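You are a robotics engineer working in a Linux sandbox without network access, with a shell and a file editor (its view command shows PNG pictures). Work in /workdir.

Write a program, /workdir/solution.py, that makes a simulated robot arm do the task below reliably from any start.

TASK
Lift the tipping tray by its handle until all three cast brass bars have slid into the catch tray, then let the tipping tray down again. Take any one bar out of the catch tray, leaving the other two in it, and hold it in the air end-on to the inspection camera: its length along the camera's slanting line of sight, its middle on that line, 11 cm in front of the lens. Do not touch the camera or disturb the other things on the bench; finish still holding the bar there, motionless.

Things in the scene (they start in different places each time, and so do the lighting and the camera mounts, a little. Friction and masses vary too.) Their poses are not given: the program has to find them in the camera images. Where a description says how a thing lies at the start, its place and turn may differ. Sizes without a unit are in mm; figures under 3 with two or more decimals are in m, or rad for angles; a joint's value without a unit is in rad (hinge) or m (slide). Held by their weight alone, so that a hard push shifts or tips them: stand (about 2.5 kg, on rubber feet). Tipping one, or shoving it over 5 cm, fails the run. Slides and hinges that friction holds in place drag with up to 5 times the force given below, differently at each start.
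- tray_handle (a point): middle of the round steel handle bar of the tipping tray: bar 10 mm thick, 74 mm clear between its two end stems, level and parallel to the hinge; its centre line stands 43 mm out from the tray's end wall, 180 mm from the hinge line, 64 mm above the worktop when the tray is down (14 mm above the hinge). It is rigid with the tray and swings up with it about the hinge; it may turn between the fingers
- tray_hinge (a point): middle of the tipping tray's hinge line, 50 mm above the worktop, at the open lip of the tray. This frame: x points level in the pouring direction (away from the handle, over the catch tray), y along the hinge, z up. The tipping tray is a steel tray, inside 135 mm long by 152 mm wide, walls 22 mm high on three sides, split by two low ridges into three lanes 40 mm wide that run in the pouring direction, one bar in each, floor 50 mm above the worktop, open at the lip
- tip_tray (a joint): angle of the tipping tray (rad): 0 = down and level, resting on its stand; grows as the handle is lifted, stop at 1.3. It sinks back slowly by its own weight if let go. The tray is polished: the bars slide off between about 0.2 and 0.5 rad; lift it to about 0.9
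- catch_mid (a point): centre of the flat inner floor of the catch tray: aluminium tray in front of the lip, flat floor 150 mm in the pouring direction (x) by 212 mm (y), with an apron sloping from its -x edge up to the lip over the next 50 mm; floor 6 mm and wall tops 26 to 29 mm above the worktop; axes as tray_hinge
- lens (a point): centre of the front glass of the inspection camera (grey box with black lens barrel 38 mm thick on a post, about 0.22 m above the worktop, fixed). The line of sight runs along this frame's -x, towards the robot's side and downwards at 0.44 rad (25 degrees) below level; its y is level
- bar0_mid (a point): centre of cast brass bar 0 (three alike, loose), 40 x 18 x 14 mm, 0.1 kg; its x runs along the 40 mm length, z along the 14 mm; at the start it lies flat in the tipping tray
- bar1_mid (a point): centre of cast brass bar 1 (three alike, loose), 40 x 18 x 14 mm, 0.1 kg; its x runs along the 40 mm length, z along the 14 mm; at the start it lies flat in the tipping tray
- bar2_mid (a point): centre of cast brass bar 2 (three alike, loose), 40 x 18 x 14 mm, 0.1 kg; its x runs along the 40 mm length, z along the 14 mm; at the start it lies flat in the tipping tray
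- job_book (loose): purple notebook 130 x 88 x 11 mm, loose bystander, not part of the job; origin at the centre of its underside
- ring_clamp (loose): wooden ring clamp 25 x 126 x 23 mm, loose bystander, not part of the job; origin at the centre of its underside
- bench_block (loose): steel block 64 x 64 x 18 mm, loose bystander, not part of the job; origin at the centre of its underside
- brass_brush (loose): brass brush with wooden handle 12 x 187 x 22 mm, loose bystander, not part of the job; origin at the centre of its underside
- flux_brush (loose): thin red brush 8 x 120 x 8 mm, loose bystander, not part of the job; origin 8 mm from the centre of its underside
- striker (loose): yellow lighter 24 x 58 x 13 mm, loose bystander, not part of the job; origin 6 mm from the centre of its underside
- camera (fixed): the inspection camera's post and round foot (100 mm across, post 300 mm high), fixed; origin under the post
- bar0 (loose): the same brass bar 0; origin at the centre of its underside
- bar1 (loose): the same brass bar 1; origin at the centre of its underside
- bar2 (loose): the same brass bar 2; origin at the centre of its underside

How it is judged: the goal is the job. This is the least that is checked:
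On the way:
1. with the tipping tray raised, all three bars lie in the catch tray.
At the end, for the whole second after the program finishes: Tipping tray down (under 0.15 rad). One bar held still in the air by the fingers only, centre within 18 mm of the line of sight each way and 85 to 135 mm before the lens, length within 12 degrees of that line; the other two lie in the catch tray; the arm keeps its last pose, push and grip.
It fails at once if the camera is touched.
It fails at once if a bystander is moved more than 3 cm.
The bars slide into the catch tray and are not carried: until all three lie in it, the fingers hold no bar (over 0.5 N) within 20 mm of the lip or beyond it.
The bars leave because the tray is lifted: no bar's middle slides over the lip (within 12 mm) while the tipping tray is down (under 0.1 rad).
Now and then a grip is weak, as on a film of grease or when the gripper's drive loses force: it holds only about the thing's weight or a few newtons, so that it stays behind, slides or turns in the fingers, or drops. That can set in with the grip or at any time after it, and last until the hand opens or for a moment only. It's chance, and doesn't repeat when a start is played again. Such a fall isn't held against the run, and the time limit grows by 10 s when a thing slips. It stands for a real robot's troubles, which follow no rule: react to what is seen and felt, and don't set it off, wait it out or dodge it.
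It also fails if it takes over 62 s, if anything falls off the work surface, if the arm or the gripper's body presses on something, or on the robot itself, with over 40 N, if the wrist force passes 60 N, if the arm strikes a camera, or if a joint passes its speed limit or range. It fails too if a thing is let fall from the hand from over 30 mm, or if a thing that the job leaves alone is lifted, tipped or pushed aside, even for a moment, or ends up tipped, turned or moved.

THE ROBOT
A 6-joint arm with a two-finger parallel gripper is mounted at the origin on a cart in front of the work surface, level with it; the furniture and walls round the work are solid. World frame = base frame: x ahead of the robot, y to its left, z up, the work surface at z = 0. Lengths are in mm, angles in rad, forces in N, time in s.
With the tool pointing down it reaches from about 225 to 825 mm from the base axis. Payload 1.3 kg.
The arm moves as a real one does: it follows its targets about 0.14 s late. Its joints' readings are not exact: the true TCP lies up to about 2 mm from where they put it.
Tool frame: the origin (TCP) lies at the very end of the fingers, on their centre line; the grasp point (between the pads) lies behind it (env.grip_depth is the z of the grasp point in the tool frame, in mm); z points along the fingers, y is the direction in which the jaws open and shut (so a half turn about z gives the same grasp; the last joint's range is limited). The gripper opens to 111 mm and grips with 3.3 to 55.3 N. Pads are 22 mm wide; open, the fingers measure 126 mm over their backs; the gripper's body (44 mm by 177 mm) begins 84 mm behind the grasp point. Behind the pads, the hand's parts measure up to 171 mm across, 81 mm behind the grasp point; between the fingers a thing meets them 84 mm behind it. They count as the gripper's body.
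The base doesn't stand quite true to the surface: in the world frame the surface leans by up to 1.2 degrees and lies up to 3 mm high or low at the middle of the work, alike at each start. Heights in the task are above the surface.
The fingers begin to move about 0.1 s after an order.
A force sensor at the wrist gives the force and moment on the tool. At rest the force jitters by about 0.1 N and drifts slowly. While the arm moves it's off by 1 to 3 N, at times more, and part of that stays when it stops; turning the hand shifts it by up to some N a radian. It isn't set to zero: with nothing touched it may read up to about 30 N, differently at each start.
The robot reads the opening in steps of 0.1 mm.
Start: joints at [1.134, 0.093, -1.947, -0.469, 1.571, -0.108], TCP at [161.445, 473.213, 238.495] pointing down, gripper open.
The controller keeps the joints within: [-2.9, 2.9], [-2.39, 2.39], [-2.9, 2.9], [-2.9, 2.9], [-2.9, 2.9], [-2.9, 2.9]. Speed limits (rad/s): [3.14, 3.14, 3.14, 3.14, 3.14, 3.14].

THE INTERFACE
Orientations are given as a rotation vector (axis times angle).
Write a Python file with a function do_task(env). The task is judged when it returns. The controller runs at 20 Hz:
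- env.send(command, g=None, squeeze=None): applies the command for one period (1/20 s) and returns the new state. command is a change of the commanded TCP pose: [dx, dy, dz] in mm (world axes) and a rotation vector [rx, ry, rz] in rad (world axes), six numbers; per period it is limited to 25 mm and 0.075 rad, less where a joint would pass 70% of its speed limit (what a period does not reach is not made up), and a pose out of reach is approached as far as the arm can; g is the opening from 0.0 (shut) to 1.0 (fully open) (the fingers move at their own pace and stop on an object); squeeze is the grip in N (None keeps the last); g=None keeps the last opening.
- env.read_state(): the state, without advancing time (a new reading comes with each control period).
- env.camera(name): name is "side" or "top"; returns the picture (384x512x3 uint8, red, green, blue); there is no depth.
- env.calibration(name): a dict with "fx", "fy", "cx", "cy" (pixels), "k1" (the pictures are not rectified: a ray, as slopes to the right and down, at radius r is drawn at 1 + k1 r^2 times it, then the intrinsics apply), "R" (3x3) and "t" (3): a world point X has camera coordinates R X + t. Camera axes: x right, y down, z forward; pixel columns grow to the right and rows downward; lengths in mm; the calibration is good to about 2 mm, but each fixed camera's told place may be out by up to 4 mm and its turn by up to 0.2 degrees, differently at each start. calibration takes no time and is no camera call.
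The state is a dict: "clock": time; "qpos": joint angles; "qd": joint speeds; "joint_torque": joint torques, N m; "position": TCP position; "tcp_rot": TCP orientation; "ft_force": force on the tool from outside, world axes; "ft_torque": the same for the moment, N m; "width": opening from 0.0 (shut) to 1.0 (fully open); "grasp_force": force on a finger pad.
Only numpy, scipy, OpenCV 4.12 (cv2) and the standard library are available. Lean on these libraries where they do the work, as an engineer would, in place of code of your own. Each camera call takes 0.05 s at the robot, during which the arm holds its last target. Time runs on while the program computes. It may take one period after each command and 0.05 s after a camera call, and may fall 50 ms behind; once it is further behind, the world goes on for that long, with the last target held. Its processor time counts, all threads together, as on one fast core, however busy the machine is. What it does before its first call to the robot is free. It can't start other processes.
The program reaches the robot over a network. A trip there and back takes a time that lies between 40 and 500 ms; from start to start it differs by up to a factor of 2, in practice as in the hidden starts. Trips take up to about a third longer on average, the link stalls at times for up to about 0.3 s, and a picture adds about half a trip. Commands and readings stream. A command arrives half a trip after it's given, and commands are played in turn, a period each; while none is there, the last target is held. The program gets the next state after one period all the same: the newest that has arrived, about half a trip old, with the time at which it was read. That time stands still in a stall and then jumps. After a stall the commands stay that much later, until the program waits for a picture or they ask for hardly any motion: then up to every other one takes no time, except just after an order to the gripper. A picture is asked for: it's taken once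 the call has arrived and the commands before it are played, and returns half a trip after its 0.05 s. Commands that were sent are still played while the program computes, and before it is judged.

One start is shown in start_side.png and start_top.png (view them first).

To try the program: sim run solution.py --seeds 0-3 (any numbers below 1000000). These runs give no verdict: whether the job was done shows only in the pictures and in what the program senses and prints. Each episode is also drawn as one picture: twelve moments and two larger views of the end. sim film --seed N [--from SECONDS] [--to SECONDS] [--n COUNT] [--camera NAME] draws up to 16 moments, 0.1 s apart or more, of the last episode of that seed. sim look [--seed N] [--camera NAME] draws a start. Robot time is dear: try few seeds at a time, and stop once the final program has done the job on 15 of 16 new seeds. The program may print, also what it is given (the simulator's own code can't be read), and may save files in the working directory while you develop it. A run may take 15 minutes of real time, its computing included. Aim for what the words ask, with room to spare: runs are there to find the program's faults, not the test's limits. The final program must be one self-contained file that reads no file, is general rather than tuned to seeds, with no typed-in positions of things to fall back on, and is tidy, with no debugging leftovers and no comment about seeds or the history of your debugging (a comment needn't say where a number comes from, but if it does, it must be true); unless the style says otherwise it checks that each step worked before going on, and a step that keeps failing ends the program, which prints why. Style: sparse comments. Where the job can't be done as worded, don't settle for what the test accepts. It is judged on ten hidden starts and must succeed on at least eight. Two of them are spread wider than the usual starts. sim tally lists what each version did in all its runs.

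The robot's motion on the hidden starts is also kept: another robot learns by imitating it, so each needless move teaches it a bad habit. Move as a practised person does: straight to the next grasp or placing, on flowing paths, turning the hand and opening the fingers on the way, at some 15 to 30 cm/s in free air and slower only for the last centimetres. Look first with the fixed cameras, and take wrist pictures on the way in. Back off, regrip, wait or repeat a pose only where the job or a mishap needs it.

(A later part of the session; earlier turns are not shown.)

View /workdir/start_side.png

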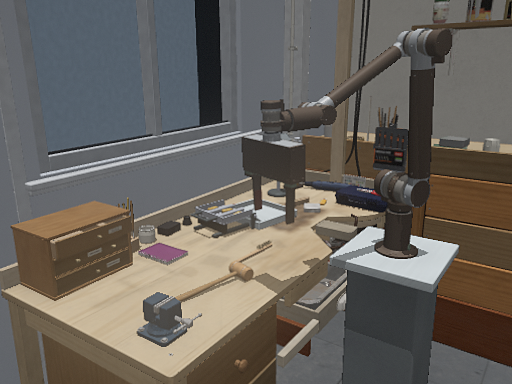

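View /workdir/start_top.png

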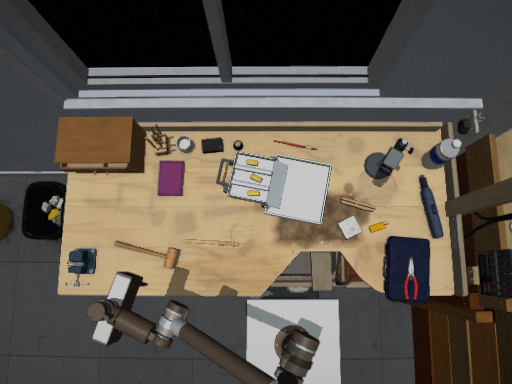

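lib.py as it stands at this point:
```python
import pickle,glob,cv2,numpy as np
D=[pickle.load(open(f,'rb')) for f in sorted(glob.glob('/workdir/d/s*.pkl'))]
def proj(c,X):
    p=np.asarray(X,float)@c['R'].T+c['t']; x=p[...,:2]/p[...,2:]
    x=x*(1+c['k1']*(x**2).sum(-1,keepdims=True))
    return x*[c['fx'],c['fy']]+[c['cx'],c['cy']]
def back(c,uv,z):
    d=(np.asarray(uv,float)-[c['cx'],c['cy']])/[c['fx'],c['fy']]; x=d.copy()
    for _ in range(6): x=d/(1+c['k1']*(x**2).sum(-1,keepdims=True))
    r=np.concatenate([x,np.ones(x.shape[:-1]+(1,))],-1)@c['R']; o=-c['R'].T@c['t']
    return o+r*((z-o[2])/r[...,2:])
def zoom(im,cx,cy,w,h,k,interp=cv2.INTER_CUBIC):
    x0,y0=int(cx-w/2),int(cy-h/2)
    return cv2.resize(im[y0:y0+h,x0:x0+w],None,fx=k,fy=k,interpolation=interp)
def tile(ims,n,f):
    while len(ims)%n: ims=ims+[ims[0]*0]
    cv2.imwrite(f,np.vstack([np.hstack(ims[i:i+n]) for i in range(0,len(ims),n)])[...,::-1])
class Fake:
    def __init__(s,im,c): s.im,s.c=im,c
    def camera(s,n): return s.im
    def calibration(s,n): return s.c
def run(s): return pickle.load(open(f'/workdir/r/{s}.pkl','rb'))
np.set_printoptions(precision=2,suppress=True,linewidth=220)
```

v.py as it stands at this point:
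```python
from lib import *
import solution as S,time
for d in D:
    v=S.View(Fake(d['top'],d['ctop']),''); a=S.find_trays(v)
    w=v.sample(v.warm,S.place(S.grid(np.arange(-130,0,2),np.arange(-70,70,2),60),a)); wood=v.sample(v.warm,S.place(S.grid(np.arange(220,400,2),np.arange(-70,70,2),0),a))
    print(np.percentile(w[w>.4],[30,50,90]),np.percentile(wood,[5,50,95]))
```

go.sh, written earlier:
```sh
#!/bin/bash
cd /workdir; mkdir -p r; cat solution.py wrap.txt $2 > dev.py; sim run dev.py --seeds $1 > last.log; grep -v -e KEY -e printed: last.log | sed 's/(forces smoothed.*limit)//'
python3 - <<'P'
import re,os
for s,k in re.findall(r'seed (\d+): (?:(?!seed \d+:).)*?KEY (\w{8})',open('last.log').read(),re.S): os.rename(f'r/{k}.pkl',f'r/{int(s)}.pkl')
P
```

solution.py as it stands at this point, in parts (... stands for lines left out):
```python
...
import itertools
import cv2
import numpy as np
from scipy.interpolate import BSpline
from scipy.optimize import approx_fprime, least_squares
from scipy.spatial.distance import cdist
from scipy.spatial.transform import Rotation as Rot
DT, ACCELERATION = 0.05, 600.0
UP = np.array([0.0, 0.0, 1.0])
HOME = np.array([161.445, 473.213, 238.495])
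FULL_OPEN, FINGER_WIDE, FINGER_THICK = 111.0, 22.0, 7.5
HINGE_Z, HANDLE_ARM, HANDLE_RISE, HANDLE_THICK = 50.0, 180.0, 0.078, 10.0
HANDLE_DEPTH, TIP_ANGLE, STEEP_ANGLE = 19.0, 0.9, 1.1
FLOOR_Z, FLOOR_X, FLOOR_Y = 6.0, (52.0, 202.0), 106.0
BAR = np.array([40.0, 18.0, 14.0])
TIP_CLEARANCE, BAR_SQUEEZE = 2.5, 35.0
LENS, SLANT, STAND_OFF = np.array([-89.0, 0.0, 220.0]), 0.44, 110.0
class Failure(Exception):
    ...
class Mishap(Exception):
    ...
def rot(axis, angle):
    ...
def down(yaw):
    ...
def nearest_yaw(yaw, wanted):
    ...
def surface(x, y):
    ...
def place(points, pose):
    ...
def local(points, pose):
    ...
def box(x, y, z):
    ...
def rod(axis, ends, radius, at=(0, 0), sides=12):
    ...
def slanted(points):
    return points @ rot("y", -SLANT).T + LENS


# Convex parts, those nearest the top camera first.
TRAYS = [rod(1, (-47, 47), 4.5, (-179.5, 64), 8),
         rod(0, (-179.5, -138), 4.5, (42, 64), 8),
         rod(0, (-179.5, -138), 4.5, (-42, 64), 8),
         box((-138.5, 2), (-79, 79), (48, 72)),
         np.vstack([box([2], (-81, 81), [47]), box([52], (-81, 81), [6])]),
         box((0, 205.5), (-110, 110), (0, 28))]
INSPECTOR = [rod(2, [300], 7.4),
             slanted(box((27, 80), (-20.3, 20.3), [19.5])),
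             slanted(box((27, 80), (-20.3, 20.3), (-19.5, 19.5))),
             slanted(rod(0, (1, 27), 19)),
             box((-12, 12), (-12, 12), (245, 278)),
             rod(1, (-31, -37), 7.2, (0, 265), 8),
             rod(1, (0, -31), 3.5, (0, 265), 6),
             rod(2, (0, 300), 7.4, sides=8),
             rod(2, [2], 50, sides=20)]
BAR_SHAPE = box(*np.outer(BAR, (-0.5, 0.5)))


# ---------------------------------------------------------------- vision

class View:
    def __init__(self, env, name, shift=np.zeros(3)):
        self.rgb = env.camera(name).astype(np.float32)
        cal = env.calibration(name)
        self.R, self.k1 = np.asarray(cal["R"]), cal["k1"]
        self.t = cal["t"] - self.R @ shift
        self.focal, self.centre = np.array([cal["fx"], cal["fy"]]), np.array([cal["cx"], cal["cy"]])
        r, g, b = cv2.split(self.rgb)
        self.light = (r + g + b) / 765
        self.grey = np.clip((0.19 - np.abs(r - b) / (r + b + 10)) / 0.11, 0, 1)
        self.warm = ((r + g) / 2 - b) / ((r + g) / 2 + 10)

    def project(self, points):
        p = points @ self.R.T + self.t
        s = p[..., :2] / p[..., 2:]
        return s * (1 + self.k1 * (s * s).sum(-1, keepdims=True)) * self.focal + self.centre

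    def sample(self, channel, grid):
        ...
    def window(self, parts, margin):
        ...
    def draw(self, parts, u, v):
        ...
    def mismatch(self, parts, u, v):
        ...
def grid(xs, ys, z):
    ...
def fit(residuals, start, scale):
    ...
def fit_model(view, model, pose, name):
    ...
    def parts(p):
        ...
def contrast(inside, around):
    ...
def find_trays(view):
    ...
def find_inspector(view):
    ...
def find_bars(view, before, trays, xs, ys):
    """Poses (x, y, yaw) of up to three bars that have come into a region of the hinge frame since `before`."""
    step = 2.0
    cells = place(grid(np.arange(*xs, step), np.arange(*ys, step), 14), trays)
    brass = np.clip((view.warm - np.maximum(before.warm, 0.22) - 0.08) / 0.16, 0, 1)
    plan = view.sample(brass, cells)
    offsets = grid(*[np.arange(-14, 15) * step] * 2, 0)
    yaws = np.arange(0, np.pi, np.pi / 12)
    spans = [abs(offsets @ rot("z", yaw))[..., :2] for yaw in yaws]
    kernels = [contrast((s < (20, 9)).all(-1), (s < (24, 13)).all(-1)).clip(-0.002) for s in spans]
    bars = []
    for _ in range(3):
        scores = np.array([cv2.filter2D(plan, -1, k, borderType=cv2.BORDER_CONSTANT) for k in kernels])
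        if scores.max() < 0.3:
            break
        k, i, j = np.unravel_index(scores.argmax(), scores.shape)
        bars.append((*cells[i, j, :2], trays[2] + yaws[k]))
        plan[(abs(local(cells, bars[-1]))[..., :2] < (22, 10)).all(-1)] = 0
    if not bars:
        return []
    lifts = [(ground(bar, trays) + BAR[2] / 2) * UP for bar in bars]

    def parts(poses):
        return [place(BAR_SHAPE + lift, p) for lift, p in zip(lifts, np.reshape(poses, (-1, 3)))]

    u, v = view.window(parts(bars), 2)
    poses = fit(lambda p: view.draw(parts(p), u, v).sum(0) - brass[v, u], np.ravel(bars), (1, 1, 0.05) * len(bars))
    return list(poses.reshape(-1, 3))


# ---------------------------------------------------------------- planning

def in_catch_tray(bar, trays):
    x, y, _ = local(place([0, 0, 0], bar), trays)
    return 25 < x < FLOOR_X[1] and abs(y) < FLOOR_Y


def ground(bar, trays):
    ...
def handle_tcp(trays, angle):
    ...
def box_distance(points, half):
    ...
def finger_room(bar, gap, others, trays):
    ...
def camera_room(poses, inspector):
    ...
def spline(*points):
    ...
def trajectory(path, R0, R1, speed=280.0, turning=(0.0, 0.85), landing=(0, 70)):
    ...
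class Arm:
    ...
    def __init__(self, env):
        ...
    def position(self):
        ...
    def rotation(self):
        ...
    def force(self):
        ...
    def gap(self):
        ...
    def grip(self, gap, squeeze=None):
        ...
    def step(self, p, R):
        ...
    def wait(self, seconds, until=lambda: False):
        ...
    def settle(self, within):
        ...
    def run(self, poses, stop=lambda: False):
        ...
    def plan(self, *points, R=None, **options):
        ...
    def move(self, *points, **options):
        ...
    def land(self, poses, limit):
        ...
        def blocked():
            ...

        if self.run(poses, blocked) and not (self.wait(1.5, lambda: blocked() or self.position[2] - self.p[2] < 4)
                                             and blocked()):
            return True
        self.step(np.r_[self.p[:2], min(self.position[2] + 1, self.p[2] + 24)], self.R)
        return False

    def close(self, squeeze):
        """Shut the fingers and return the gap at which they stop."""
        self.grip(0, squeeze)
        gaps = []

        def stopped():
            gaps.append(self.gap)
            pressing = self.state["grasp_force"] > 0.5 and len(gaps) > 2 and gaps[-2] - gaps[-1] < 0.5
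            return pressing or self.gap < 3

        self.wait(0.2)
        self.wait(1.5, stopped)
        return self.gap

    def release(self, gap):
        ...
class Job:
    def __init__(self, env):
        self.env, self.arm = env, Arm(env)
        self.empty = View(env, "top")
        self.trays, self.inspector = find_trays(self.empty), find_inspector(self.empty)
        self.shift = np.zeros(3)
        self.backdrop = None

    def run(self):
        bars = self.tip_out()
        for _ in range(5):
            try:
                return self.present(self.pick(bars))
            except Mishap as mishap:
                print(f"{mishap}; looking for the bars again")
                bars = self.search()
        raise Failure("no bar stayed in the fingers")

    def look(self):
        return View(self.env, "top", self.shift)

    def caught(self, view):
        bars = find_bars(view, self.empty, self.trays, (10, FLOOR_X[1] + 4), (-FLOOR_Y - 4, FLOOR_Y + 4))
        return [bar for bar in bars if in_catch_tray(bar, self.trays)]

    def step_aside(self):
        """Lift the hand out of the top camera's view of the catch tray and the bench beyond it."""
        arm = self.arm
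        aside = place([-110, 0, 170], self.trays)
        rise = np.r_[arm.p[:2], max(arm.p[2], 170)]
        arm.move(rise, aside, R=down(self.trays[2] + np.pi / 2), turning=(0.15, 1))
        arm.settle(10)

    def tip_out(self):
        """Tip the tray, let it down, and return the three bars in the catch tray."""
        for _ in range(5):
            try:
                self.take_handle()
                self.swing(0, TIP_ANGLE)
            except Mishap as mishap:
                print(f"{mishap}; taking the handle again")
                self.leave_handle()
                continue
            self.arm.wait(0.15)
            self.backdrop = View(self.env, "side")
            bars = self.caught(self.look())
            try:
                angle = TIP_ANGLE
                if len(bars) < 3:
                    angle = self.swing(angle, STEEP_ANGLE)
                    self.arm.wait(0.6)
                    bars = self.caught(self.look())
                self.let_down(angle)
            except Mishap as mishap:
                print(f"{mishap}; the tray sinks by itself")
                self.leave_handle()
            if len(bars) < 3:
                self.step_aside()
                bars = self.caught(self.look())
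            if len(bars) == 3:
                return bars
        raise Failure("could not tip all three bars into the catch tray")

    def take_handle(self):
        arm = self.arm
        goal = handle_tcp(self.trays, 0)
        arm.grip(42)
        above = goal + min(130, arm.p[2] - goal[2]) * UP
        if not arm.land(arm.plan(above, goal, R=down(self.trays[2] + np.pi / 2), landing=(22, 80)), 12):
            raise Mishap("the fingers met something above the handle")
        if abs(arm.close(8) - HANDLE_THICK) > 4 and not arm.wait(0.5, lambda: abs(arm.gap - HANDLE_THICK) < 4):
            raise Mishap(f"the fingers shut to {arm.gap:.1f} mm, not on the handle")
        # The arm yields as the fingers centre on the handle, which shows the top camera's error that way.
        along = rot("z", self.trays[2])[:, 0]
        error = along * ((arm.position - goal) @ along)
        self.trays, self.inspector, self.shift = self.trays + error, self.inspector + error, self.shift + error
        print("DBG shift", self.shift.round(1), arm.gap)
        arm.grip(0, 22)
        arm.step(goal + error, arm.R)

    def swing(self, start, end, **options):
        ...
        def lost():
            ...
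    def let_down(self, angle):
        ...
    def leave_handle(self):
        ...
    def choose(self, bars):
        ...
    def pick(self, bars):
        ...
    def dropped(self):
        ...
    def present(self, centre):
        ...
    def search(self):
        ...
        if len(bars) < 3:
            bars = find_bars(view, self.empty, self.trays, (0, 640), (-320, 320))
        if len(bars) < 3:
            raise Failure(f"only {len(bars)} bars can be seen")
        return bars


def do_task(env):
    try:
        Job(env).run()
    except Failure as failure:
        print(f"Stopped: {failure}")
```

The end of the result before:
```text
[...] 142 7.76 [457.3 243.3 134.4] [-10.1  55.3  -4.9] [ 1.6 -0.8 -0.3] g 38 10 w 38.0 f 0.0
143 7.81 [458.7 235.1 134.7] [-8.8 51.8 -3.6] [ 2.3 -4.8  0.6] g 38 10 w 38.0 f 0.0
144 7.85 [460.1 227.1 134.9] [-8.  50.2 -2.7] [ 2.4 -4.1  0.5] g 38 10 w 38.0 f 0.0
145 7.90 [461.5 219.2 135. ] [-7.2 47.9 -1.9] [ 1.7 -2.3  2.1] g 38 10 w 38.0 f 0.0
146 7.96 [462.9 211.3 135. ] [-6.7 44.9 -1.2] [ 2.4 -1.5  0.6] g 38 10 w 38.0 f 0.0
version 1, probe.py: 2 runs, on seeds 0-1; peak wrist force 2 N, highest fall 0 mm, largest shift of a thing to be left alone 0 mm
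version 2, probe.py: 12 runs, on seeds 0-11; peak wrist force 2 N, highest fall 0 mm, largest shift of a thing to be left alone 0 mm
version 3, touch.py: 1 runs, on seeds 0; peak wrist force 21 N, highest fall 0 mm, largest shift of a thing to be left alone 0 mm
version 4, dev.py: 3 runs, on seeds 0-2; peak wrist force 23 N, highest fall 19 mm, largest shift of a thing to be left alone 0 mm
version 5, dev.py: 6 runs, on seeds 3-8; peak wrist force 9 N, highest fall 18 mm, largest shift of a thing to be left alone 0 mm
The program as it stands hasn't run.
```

```bash
cd /workdir; cat > v.py <<'E'
from lib import *
import solution as S
from scipy.spatial.transform import Rotation as Rot
ims=[]
for s in range(9):
    r=run(s)
    for n in('side','top'):
        P=[p for p in r['P'] if p[0]==n][-1]; st=P[3]; v=S.View(Fake(P[2],r[n]),'')
        R=Rot.from_rotvec(st['tcp_rot']).as_matrix(); p=st['position']
        parts=[S.box((-22,22),(-88.5,88.5),(-95.5,-185)),S.box((-11,11),(9,16.5),(0,-95)),S.box((-11,11),(-9,-16.5),(0,-95)),S.BAR_SHAPE+[0,0,-4.5]]
        c=v.project(p-R[:,2]*25); k=8;w=40;x0,y0=int(c[0]-w/2),int(c[1]-w/2); z=zoom(P[2],c[0],c[1],w,w,k,cv2.INTER_NEAREST).copy()
        for q in parts:
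            uv=(v.project(q@R.T+p)-[x0,y0]+.5)*k-.5; cv2.polylines(z,[cv2.convexHull(uv.round().astype('i4'))],True,(0,255,0),1)
        ims.append(z)
tile(ims,6,'v1.png')
E
python3 v.py
```

View /workdir/v1.png

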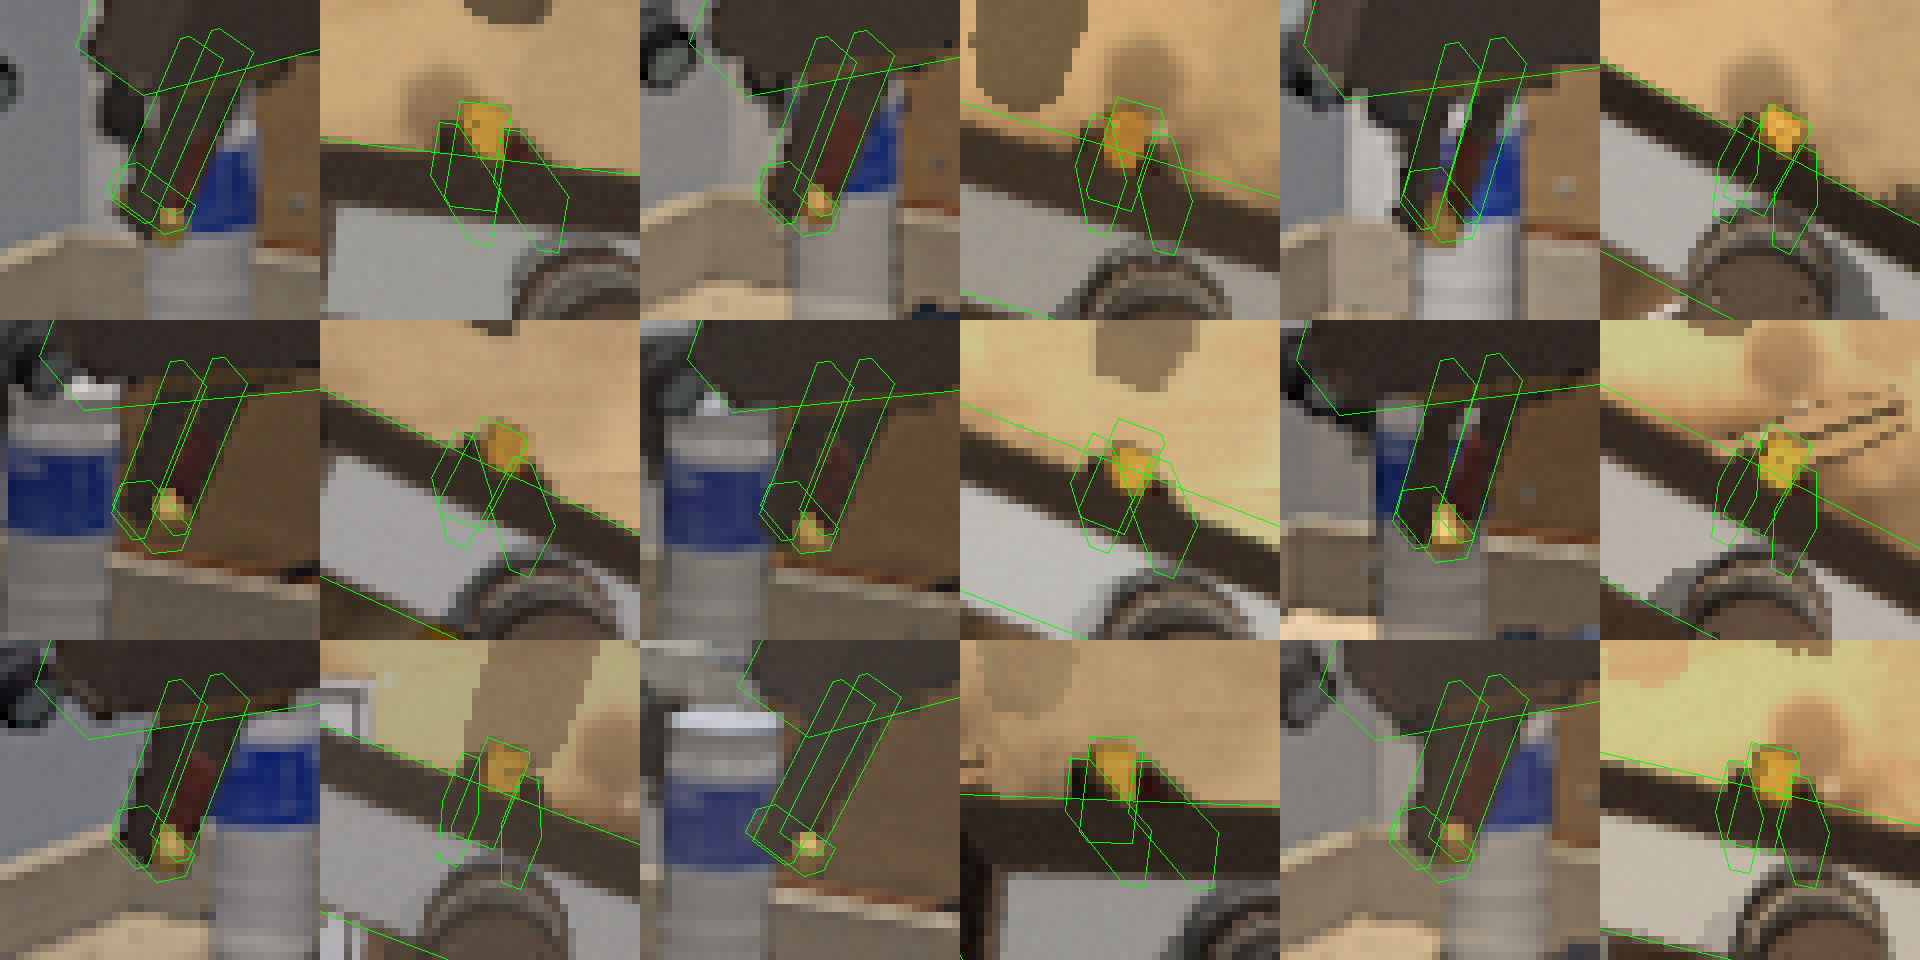

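```bash
cd /workdir; python3 - <<'E'
s=open('solution.py').read()
def rep(a,b):
    global s
    assert s.count(a)==1,a
    s=s.replace(a,b)
def between(a,b,new):
    global s
    i=s.index(a); j=s.index(b,i); s=s[:i]+new+s[j:]
rep('''        self.grey = np.clip((0.19 - np.abs(r - b) / (r + b + 10)) / 0.11, 0, 1)
        self.warm = ((r + g) / 2 - b) / ((r + g) / 2 + 10)
''','''        self.warm = ((r + g) / 2 - b) / ((r + g) / 2 + 10)
        # Most of the work area is bare wood, which gives the tint of the light.
        self.wood = np.median(self.sample(self.warm, grid(np.arange(330, 750, 10), np.arange(-450, 550, 10), 0)))
        self.grey = np.clip((0.25 - abs(self.warm - self.wood + 0.34)) / 0.14, 0, 1)
''')
rep('''    brass = np.clip((view.warm - np.maximum(before.warm, 0.22) - 0.08) / 0.16, 0, 1)
''','''    brass = np.clip((view.warm - np.maximum(before.warm, before.wood - 0.08) - 0.04) / 0.13, 0, 1)
''')
rep('''# ---------------------------------------------------------------- planning
''','''def bar_in_hand(views, p, R, width, centre):
    """The bar's slide (x, z) and pitch in the fingers, from (view, backdrop) pairs.

    The hand is drawn too, so that each camera's error is fitted along with them."""
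    half = np.array([BAR[0], width, BAR[1] + BAR[2] - width]) / 2
    body = box((-22, 22), (-88.5, 88.5), (-98, -185))
    fingers = [box((-11, 11), (side * half[1], side * (half[1] + FINGER_THICK)), (0, -98)) for side in (-1, 1)]
    tips = box((-25, 25), (-17, 17), (-45, 12)) @ R.T + p
    windows = [view.window([tips], 2) for view, _ in views]

    def residuals(x):
        out = [x * np.r_[0.03, 0.03, 0.6, [0.1] * (len(x) - 3)]]
        for (view, backdrop), (u, v), (du, dv) in zip(views, windows, x[3:].reshape(-1, 2)):
            eye = np.sign((-view.R.T @ view.t - p) @ R)
            corners = BAR_SHAPE / BAR * 2 * half
            faces = [corners[corners[:, i] * eye[i] > 0] @ rot("y", x[2]).T + centre + [x[0], 0, x[1]] for i in range(3)]
            far, near = fingers[::int(eye[1])]
            layers = view.draw([part @ R.T + p for part in (body, near, *faces, far)], u - du, v - dv)
            seen = (view.rgb[v, u] - (1 - layers.sum(0))[:, None] * backdrop.rgb[v, u]).ravel() / 255
            basis = (layers[:, :, None] * HAND_COLOURS[:, None]).reshape(len(layers), -1)
            shades = np.linalg.solve(basis @ basis.T + 0.3 * np.eye(len(basis)), basis @ seen + 0.3)
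            out.append(4 * (shades @ basis - seen))
        return np.concatenate(out)

    return fit(residuals, np.zeros(3 + 2 * len(views)), (1, 1, 0.05) + (0.3, 0.3) * len(views))


# ---------------------------------------------------------------- planning
''')
rep('''BAR_SHAPE = box(*np.outer(BAR, (-0.5, 0.5)))
''','''BAR_SHAPE = box(*np.outer(BAR, (-0.5, 0.5)))
# Hand body, near finger, three faces of a bar, far finger.
HAND_COLOURS = np.array([(60, 48, 40), (55, 45, 40), (125, 95, 40), (110, 85, 35), (205, 160, 65), (65, 38, 34)]) / 255
''')
between("    def land(","    def close(",'''    def land(self, poses):
        """Play poses that end in a descent. If the hand meets something, rest there and return False."""
        forces, floor = [], poses[-1][0][2]

        def blocked():
            forces.append(self.force[2])
            return self.position[2] < floor + 60 and forces[-1] - np.median(forces[-30:]) > 10

        if self.run(poses, blocked):
            self.wait(1.5, lambda: blocked() or self.position[2] < floor + 4)
        if not blocked():
            return True
        self.step(np.r_[self.p[:2], min(self.position[2] + 1, self.p[2] + 24)], self.R)
        return False

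''')
rep("landing=(22, 80)), 12)","landing=(22, 80)))")
between("    def run(self):","    def look(",'''    def run(self):
        self.reach(self.tip_out())
        for _ in range(5):
            try:
                return self.present(self.grasp())
            except Mishap as mishap:
                print(f"{mishap}; taking a bar again")
                self.recover()
        raise Failure("no bar stayed in the fingers")

''')
rep('''        arm.move(rise, aside, R=down(self.trays[2] + np.pi / 2), turning=(0.15, 1))
''','''        arm.move(rise, aside, R=down(np.arctan2(arm.R[1, 0], arm.R[0, 0])))
''')
between("    def pick(","def do_task",'''    def reach(self, bars):
        """Bring the open fingers down on either side of a bar."""
        arm = self.arm
        self.bars = bars
        self.bar, self.gap = self.choose(bars)
        goal = place([0, 0, ground(self.bar, self.trays) + TIP_CLEARANCE], self.bar)
        landing = (22, 80) if in_catch_tray(self.bar, self.trays) else (32, 25)
        height = max(arm.p[2], 135)
        arm.grip(self.gap)
        arm.land(arm.plan(np.r_[arm.p[:2], height], np.r_[goal[:2], height], goal, R=down(self.bar[2]),
                          turning=(0.12, 0.85), landing=landing))
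        self.picked = arm.p

    def grasp(self):
        """Shut the fingers on the bar and return where its centre is in the tool frame."""
        self.width = self.arm.close(BAR_SQUEEZE)
        print("DBG width", self.width)
        if not BAR[2] - 2 < self.width < BAR[1] + 2:
            self.arm.release(max(self.gap, self.width + 6))
            self.width, width = np.inf, self.width
            raise Mishap(f"the fingers shut to {width:.1f} mm, not across one bar")
        self.arm.wait(0.2, lambda: not self.slipping())
        return np.array([0, 0, TIP_CLEARANCE - (BAR[1] + BAR[2] - self.width) / 2])

    def dropped(self):
        return self.arm.gap < self.width - 2.5

    def slipping(self):
        return self.dropped() or self.arm.state["grasp_force"] < 0.5 * BAR_SQUEEZE

    def check_grip(self):
        if self.slipping():
            raise Mishap("the bar fell out of the fingers" if self.dropped() else "the grip went weak")

    def present(self, centre):
        arm = self.arm
        facing = rot("z", self.inspector[2])
        R = facing @ rot("y", -SLANT) @ down(0)
        goal = place(slanted(np.array([-STAND_OFF, 0, 0])), self.inspector) - R @ centre
        rise = np.r_[arm.p[:2], 140]
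        plans = [arm.plan(rise, *via, goal, R=R, turning=(0.1, 0.95))
                 for via in [[]] + [[(rise + goal) / 2 - back * facing[:, 0]] for back in (40, 80, 120)]]
        rooms = [min(camera_room(poses[::2], self.inspector), 40) for poses in plans]
        print("DBG rooms", np.round(rooms))
        self.check_grip()
        if arm.run(plans[np.argmax(rooms)], self.slipping):
            arm.wait(1.5, lambda: self.slipping() or np.linalg.norm(arm.position - goal) < 2)
        self.check_grip()
        views = [(View(self.env, "side"), self.backdrop), (self.look(), self.empty)]
        arm.wait(DT)
        print("DBG hand", bar_in_hand(views, arm.position, arm.rotation, self.width, centre).round(2))
        arm.wait(0.1)
        self.check_grip()

    def recover(self):
        """Lay the bar down if it is still in the hand, and get the open fingers round a bar again."""
        arm = self.arm
        barely_lifted = arm.p[2] < self.picked[2] + 60
        if not self.dropped():
            spot = self.picked if barely_lifted else self.free_spot()
            height = max(arm.p[2], spot[2] + 10) if barely_lifted else max(arm.p[2], 135)
            spot = np.r_[spot[:2], min(spot[2] + 10, height)]
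            if arm.run(arm.plan(np.r_[spot[:2], height], spot, R=down(self.bar[2]), landing=(25, 60)), self.dropped):
                arm.wait(1.5, lambda: self.dropped() or np.linalg.norm(arm.position - spot) < 5)
            still_held = not self.dropped()
            arm.release(self.gap)
            if barely_lifted and still_held:
                arm.land(arm.plan(self.picked, speed=60))
                return
        self.reach(self.search())

    def free_spot(self):
        """Where the fingertips go to lay the held bar in the catch tray."""
        if in_catch_tray(self.bar, self.trays):
            return self.picked
        others = [bar for bar in self.bars if in_catch_tray(bar, self.trays)]
        spots = place(grid(np.arange(90, 170, 15), np.arange(-70, 71, 14), FLOOR_Z + TIP_CLEARANCE), self.trays)
        return max(spots.reshape(-1, 3), key=lambda s: min(np.hypot(*(s - bar)[:2]) for bar in others))

    def search(self):
        self.arm.grip(38)
        for x in (-110, -220):
            self.step_aside(x)
            view = self.look()
            bars = self.caught(view)
            if len(bars) < 3:
                bars = find_bars(view, self.empty, self.trays, (0, 640), (-320, 320))
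            if len(bars) == 3:
                return bars
        raise Failure(f"only {len(bars)} bars can be seen")


''')
rep("def step_aside(self):","def step_aside(self, x=-110):")
rep("place([-110, 0, 170]","place([x, 0, 170]")
open('solution.py','w').write(s)
E
cat > tilt.txt <<'E'
_reach=Job.reach
def reach(self,bars):
    global down
    a=[-.35,-.22,.22,.35][int(abs(self.trays[0])*1000)%4]
    print('TILT',a)
    d=down; ch=self.choose(bars); self.choose=lambda b:ch
    down=lambda y:d(y)@rot('y',a)
    global TIP_CLEARANCE
    TIP_CLEARANCE=1+11*abs(a)
    _reach(self,bars); down=d;TIP_CLEARANCE=2.5
Job.reach=reach
E
./go.sh 9-14 tilt.txt | grep -v -e drawn -e 'DBG bars' -e rooms
```

```text
seed 9: ran (15.51 s, 0.2 s of it while the program computed)
  peaks : {'wrist_N': 8.08, 'joint_speed': 0.49}
    DBG shift [-0.   0.3  0. ] 9.617602591792656
    TILT -0.35
    DBG width 17.61295896328294
    DBG hand [-2.63  1.12 -0.02 -0.2  -0.07 -0.36 -0.84]
seed 10: ran (14.22 s, 0.2 s of it while the program computed)
  peaks : {'wrist_N': 7.79, 'joint_speed': 0.57}
    DBG shift [-0.2 -1.1  0. ] 9.617602591792656
    TILT 0.22
    DBG width 17.728833693304534
    DBG hand [-0.07  6.5  -0.1  -0.38  0.85 -0.27  0.78]
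seed 11: ran (13.8 s, 0.22 s of it while the program computed)
  peaks : {'wrist_N': 7.69, 'joint_speed': 0.58}
    DBG shift [0.5 2.9 0. ] 9.617602591792656
    TILT 0.22
    DBG width 17.728833693304534
    DBG hand [ 4.35  0.03 -0.1  -1.77 -0.8  -0.85  1.87]
seed 12: ran (13.77 s, 0.21 s of it while the program computed)
  peaks : {'wrist_N': 9.51, 'joint_speed': 0.62}
    DBG shift [-0.2 -1.4  0. ] 9.617602591792656
    TILT 0.35
    DBG width 17.61295896328294
    DBG hand [ 0.04  4.06 -0.11 -1.01 -0.12 -0.5   0.79]
seed 13: ran (14.74 s, 0.15 s of it while the program computed)
  peaks : {'wrist_N': 8.57, 'joint_speed': 0.49}
    DBG shift [0.1 0.6 0. ] 9.617602591792656
    TILT -0.22
    DBG width 17.728833693304534
    DBG hand [ 0.67  5.01  0.08  0.49  0.06 -0.44 -0.12]
seed 14: ran (13.57 s, 0.21 s of it while the program computed)
  peaks : {'wrist_N': 11.78, 'joint_speed': 0.61}
    DBG shift [ 0.7 -4.5  0. ] 9.617602591792656
    TILT 0.35
    DBG width 17.61295896328294
    DBG hand [-0.19  2.3   0.03 -0.84  0.33 -0.54 -0.15]
6 run
```

```bash
cd /workdir; cat > v.py <<'E'
from lib import *
import solution as S
from scipy.spatial.transform import Rotation as Rot
ims=[]
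TR={9:-.35,10:.22,11:.22,12:.35,13:-.22,14:.35}
for s in range(15):
    r=run(s); V=[]
    for n in('side','top'):
        Q=[p for p in r['P'] if p[0]==n]; P=Q[-1]; st=r['L'][-1][3]; v=S.View(Fake(P[2],r[n]),''); V.append((v,S.View(Fake(Q[0][2],r[n]),'')))
        R=Rot.from_rotvec(st['tcp_rot']).as_matrix(); p=st['position']
        c=v.project(p-R[:,2]*10); k=13;w=24
        if s>=9 or s<3: ims.append(zoom(P[2],c[0],c[1],w,w,k,cv2.INTER_NEAREST).copy())
    print(s,-TR.get(s,0),S.bar_in_hand(V,p,R,17.7,np.array([0,0,-4.5])))
tile(ims,6,'v1.png')
E
python3 v.py
```

View /workdir/v1.png

```text
0 0 [ 1.34  2.84 -0.02  0.3   1.73 -0.01 -0.08]
1 0 [ 4.13  2.16  0.1   0.82 -0.2  -1.5   1.52]
2 0 [ 0.29  3.22 -0.11 -1.48  0.97 -0.27 -0.61]
3 0 [ 1.46  0.26  0.06  0.54 -1.3   0.98  0.44]
4 0 [ 0.6  -4.7  -0.07 -0.22  0.94 -0.55  2.35]
5 0 [ 1.87  3.24  0.01  0.05 -0.26 -0.17  1.04]
6 0 [-0.06  3.21 -0.    0.61 -0.69  0.52  0.05]
7 0 [-3.1   4.46  0.12 -0.29 -0.88 -0.16  0.09]
8 0 [ 1.75  1.97 -0.07  1.26 -1.21  0.47  0.87]
9 0.35 [-2.58  0.81 -0.02 -0.22 -0.01 -0.33 -0.83]
10 -0.22 [-0.06  6.19 -0.1  -0.39  0.87 -0.65  0.74]
11 -0.22 [ 4.48  0.34 -0.13 -1.81 -0.85  0.    2.07]
12 -0.35 [-0.05  4.58 -0.14 -1.   -0.09 -0.95  0.78]
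13 0.22 [ 0.85  4.79  0.09  0.47  0.07 -0.28 -0.11]
14 -0.35 [ 0.26  3.06 -0.02 -0.82  0.32 -1.81  0.35]
```

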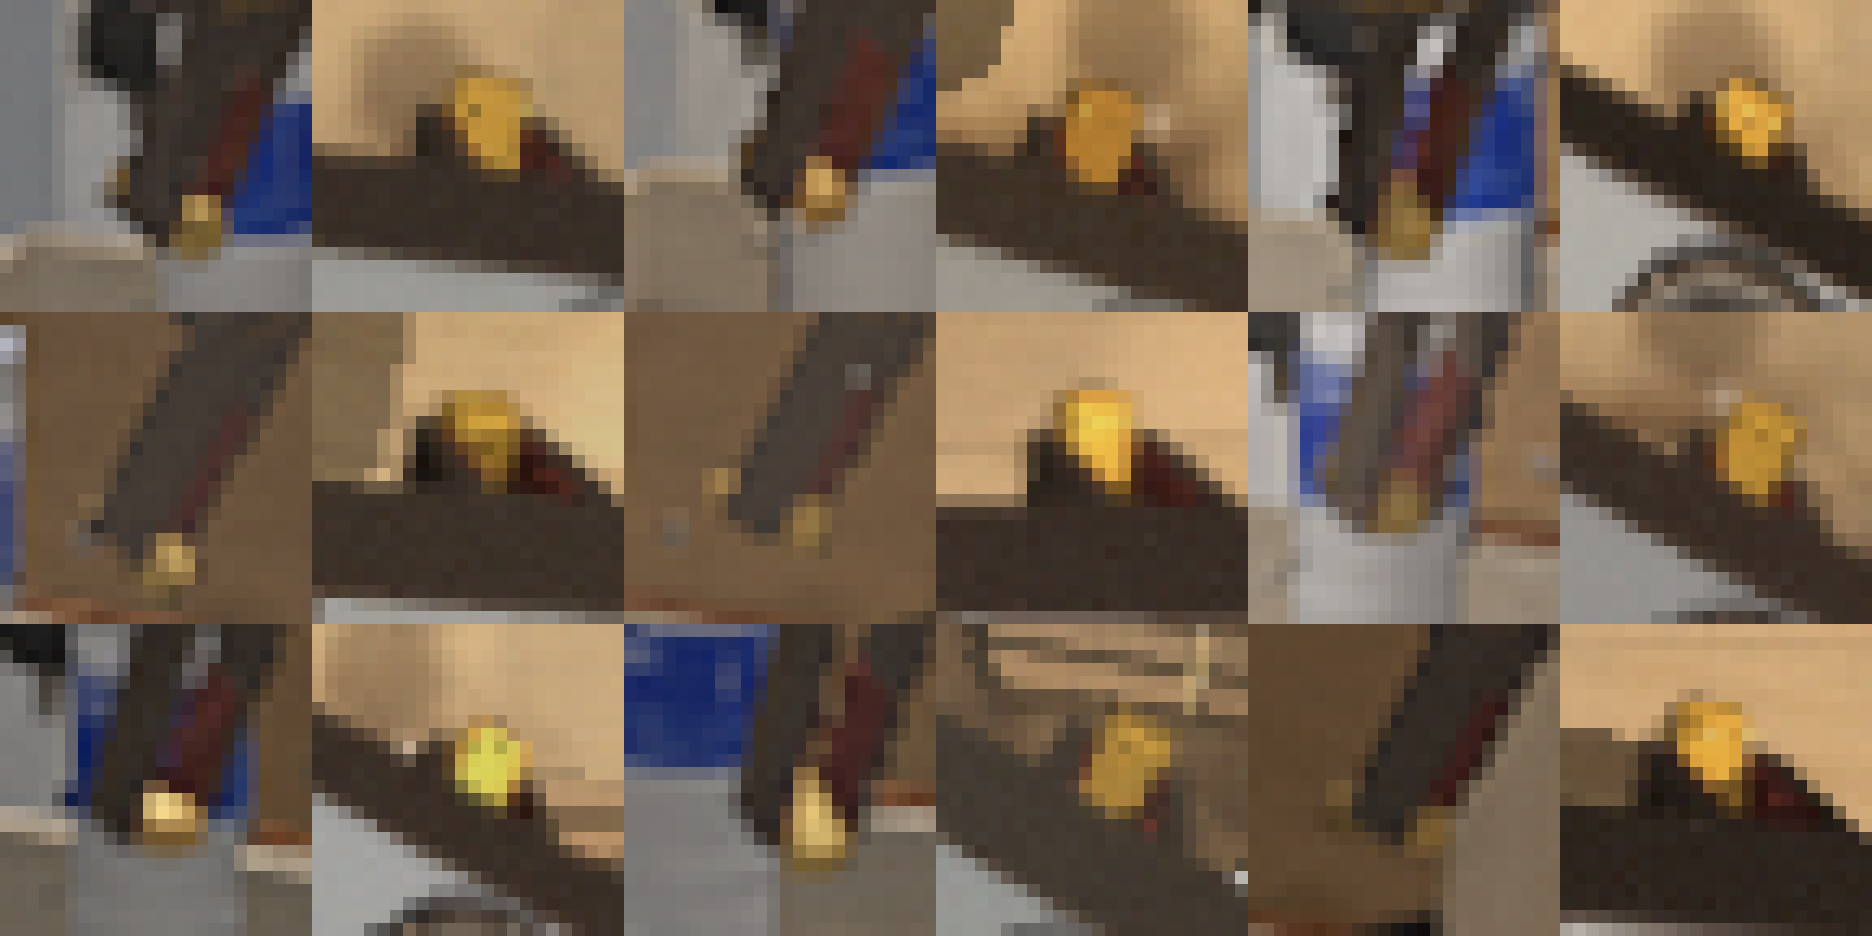

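```bash
cd /workdir; python3 - <<'E'
s=open('solution.py').read()
def rep(a,b):
    global s
    assert s.count(a)==1,a
    s=s.replace(a,b)
def between(a,b,new):
    global s
    i=s.index(a); j=s.index(b,i); s=s[:i]+new+s[j:]
between("def bar_in_hand(","# ---------------------------------------------------------------- planning",'''def bar_shows(view, before, p, R, centre):
    """Whether the part of the held bar that the hand leaves in view is seen where it should be."""
    body, bar = HAND_BODY @ R.T + p, (BAR_SHAPE + centre) @ R.T + p
    u, v = view.window([bar], 4)
    expected, seen = view.draw([body, bar], u, v)[1], view.brass(before)[v, u]
    if expected.sum() < 15:
        return True
    print("DBG show", expected.sum(), seen.sum(), np.average([u, v], 1, seen + 1e-6) - np.average([u, v], 1, expected))
    if seen.sum() < 0.2 * expected.sum():
        return False
    return np.linalg.norm(np.average([u, v], 1, seen) - np.average([u, v], 1, expected)) < 4


''')
between("# Hand body, near","\n\n# ------","HAND_BODY = box((-22, 22), (-88.5, 88.5), (-98, -185))\n")
between("    brass = np.clip((view.warm","    plan =","    brass = view.brass(before)\n")
rep('''    def project(self''','''    def brass(self, before):
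        """How much each pixel looks like brass that was not there in the earlier view."""
        return np.clip((self.warm - np.maximum(before.warm, before.wood - 0.08) - 0.04) / 0.13, 0, 1)

    def project(self''')
between("        views = [(View","    def recover",'''        view = self.look()
        arm.wait(0.2, self.slipping)
        self.check_grip()
        if not bar_shows(view, self.empty, arm.position, arm.rotation, centre):
            raise Mishap("the bar has shifted in the fingers")

''')
rep('''            self.arm.wait(0.15)
            self.backdrop = View(self.env, "side")
''','''            self.arm.wait(0.3)
''')
rep("        self.backdrop = None\n","")
open('solution.py','w').write(s)
E
cat > fault.txt <<'E'
F={}
def hack(L,g,q):
    if not L: return g,q
    s=L[-1][3]; z=s['position'][2]; t=s['clock']
    if 'mode' not in F: F['mode']=MODES[int(abs(L[0][0][0])*1e6)%len(MODES)]; print('MODE',F['mode'])
    m=F['mode']
    trig={'hup':q==22 and g==0 and z>150,'hlow':q==22 and g==0 and z>52,'hdown':q==10 and g==0 and z<150,
      'drop':q==35 and g==0 and z>140 and s['position'][1]<-110,'dropend':q==35 and g==0 and z>165,'weak':q==35 and g==0 and z>130,'weaklow':q==35 and g==0 and z>13}[m]
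    if trig and 't' not in F: F['t']=t; print('FAULT at',t,s['position'].round())
    if 't' in F and not F.get('done'):
        if m[0]=='w':
            if g>0: F['done']=1
            else: q=6
        elif t<F['t']+(.35 if m[0]=='h' else .15): g=(16 if m[0]=='h' else 24)/111
    return g,q
E
r(){ (cat fault.txt; echo "MODES=['$2']") > f.txt; ./go.sh $1 f.txt | grep -v -e rooms -e '1 run'; }
r 15 hup; r 16 hdown; r 17 drop; r 18 weak; r 19 weaklow; r 20 dropend
```

```text
seed 15: ran (14.68 s, 0.15 s of it while the program computed)
  peaks : {'wrist_N': 8.74, 'joint_speed': 0.55}
    MODE hup
    DBG shift [-0.3 -1.7  0. ] 9.617602591792656
    FAULT at 4.775 [576. 262. 153.]
    DBG bars [array([132.8,   2.4,   0.3]), array([1.251e+02, 4.860e+01, 1.000e-01]), array([132.8, -52.4,  -0.2])] [  8.9 529.5  -2.6  -1.5  38. ]
    DBG width 17.728833693304534
    DBG show 35.20092 33.740578 [-0.00659389  0.96973136]
seed 15 drawn, picture: /workdir/pics/film_31_15.png
seed 16: ran (13.5 s, 0.16 s of it while the program computed)
  peaks : {'wrist_N': 8.04, 'joint_speed': 0.54}
    MODE hdown
    DBG shift [0.2 3.9 0. ] 9.617602591792656
    FAULT at 5.975 [547. 263. 147.]
    DBG bars [array([140.9,  57.7,   2.9]), array([170. ,   3.3,   2.6]), array([152.3, -59.5,   0.2])] [  9.  532.7 -47.1   1.   38. ]
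    DBG width 17.728833693304534
    DBG show 47.99175 42.41435 [0.36746767 0.79332246]
seed 16 drawn, picture: /workdir/pics/film_32_16.png
seed 17: ran (22.59 s, 0.42 s of it while the program computed)
  peaks : {'wrist_N': 7.51, 'joint_speed': 0.58}
    MODE drop
    DBG shift [-0.  -0.4  0. ] 9.617602591792656
    DBG bars [array([167.7, -59.4,   0. ]), array([129.3,  56.2,   0. ]), array([ 1.409e+02, -4.400e+00, -1.000e-01])] [  8.6 437.8 -62.1  -1.6  38. ]
    DBG width 17.728833693304534
    FAULT at 11.65 [ 409. -162.  141.]
    the grip went weak; taking a bar again
    DBG bars [array([ 1.409e+02, -4.300e+00, -1.000e-01]), array([129.3,  56.4,   0. ]), array([ 237.9, -114.9,    2.6])] [   8.8  378.6 -129.2    1.    38. ]
    DBG width 13.789092872570196
    DBG show 60.10914 39.91237 [0.12639924 0.82373808]
seed 17 drawn, picture: /workdir/pics/film_33_17.png
seed 18: ran (22.38 s, 0.28 s of it while the program computed)
  peaks : {'wrist_N': 13.08, 'joint_speed': 0.56}
    MODE weak
    DBG shift [-0.5 -2.7  0. ] 9.617602591792656
    DBG bars [array([151.1, -53.2,   2.8]), array([142.2,  58.6,   2.8]), array([162.6,  -1.8,   2.6])] [  8.9 453.   74.8   0.8  38. ]
    DBG width 17.728833693304534
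    FAULT at 11.325 [432. -40. 131.]
    the grip went weak; taking a bar again
    DBG bars [array([159.8,  -1.7,   2.6]), array([151.1, -53.2,   2.8]), array([142.1,  58.6,   2.8])] [  8.9 453.5  77.6   0.9  38. ]
    DBG width 17.728833693304534
    DBG show 51.51631 44.105316 [-0.62504258  0.44483333]
seed 18 drawn, picture: /workdir/pics/film_34_18.png
seed 19: ran (22.5 s, 0.26 s of it while the program computed)
  peaks : {'wrist_N': 12.19, 'joint_speed': 0.48}
    MODE weaklow
    DBG shift [-0.8 -4.3  0. ] 9.617602591792656
    DBG bars [array([ 1.565e+02, -5.250e+01, -1.000e-01]), array([170.6,  52.1,   0.6]), array([1.708e+02, 8.000e-01, 1.000e-01])] [  8.6 522.4  -0.7  -1.2  38. ]
    DBG width 17.728833693304534
    FAULT at 10.6167 [519.  -0.  16.]
    the grip went weak; taking a bar again
    DBG bars [array([168. ,  54.7,   0.6]), array([ 1.565e+02, -5.240e+01, -1.000e-01]), array([1.708e+02, 9.000e-01, 1.000e-01])] [  9.1 525.5   1.4  -1.2  38. ]
    DBG width 17.728833693304534
    the grip went weak; taking a bar again
    DBG width 17.728833693304534
    DBG show 41.89441 34.89978 [-0.38849944  0.37505697]
seed 19 drawn, picture: /workdir/pics/film_35_19.png
seed 20: ran (16.89 s, 0.44 s of it while the program computed)
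  peaks : {'wrist_N': 8.01, 'joint_speed': 0.55}
    MODE dropend
    DBG shift [-0.1  5.5  0. ] 9.617602591792656
    DBG bars [array([180.6,  53.7,   2.6]), array([174.3, -58.5,   2.9]), array([157.6,  -2.7,   0.4])] [   8.8  519.1 -122.4   -1.2   38. ]
    DBG width 17.728833693304534
    FAULT at 12.1333 [ 419. -298.  166.]
    the grip went weak; taking a bar again
    Stopped: the bar lies too close to the inspection camera to be taken
seed 20 drawn, picture: /workdir/pics/film_36_20.png
```

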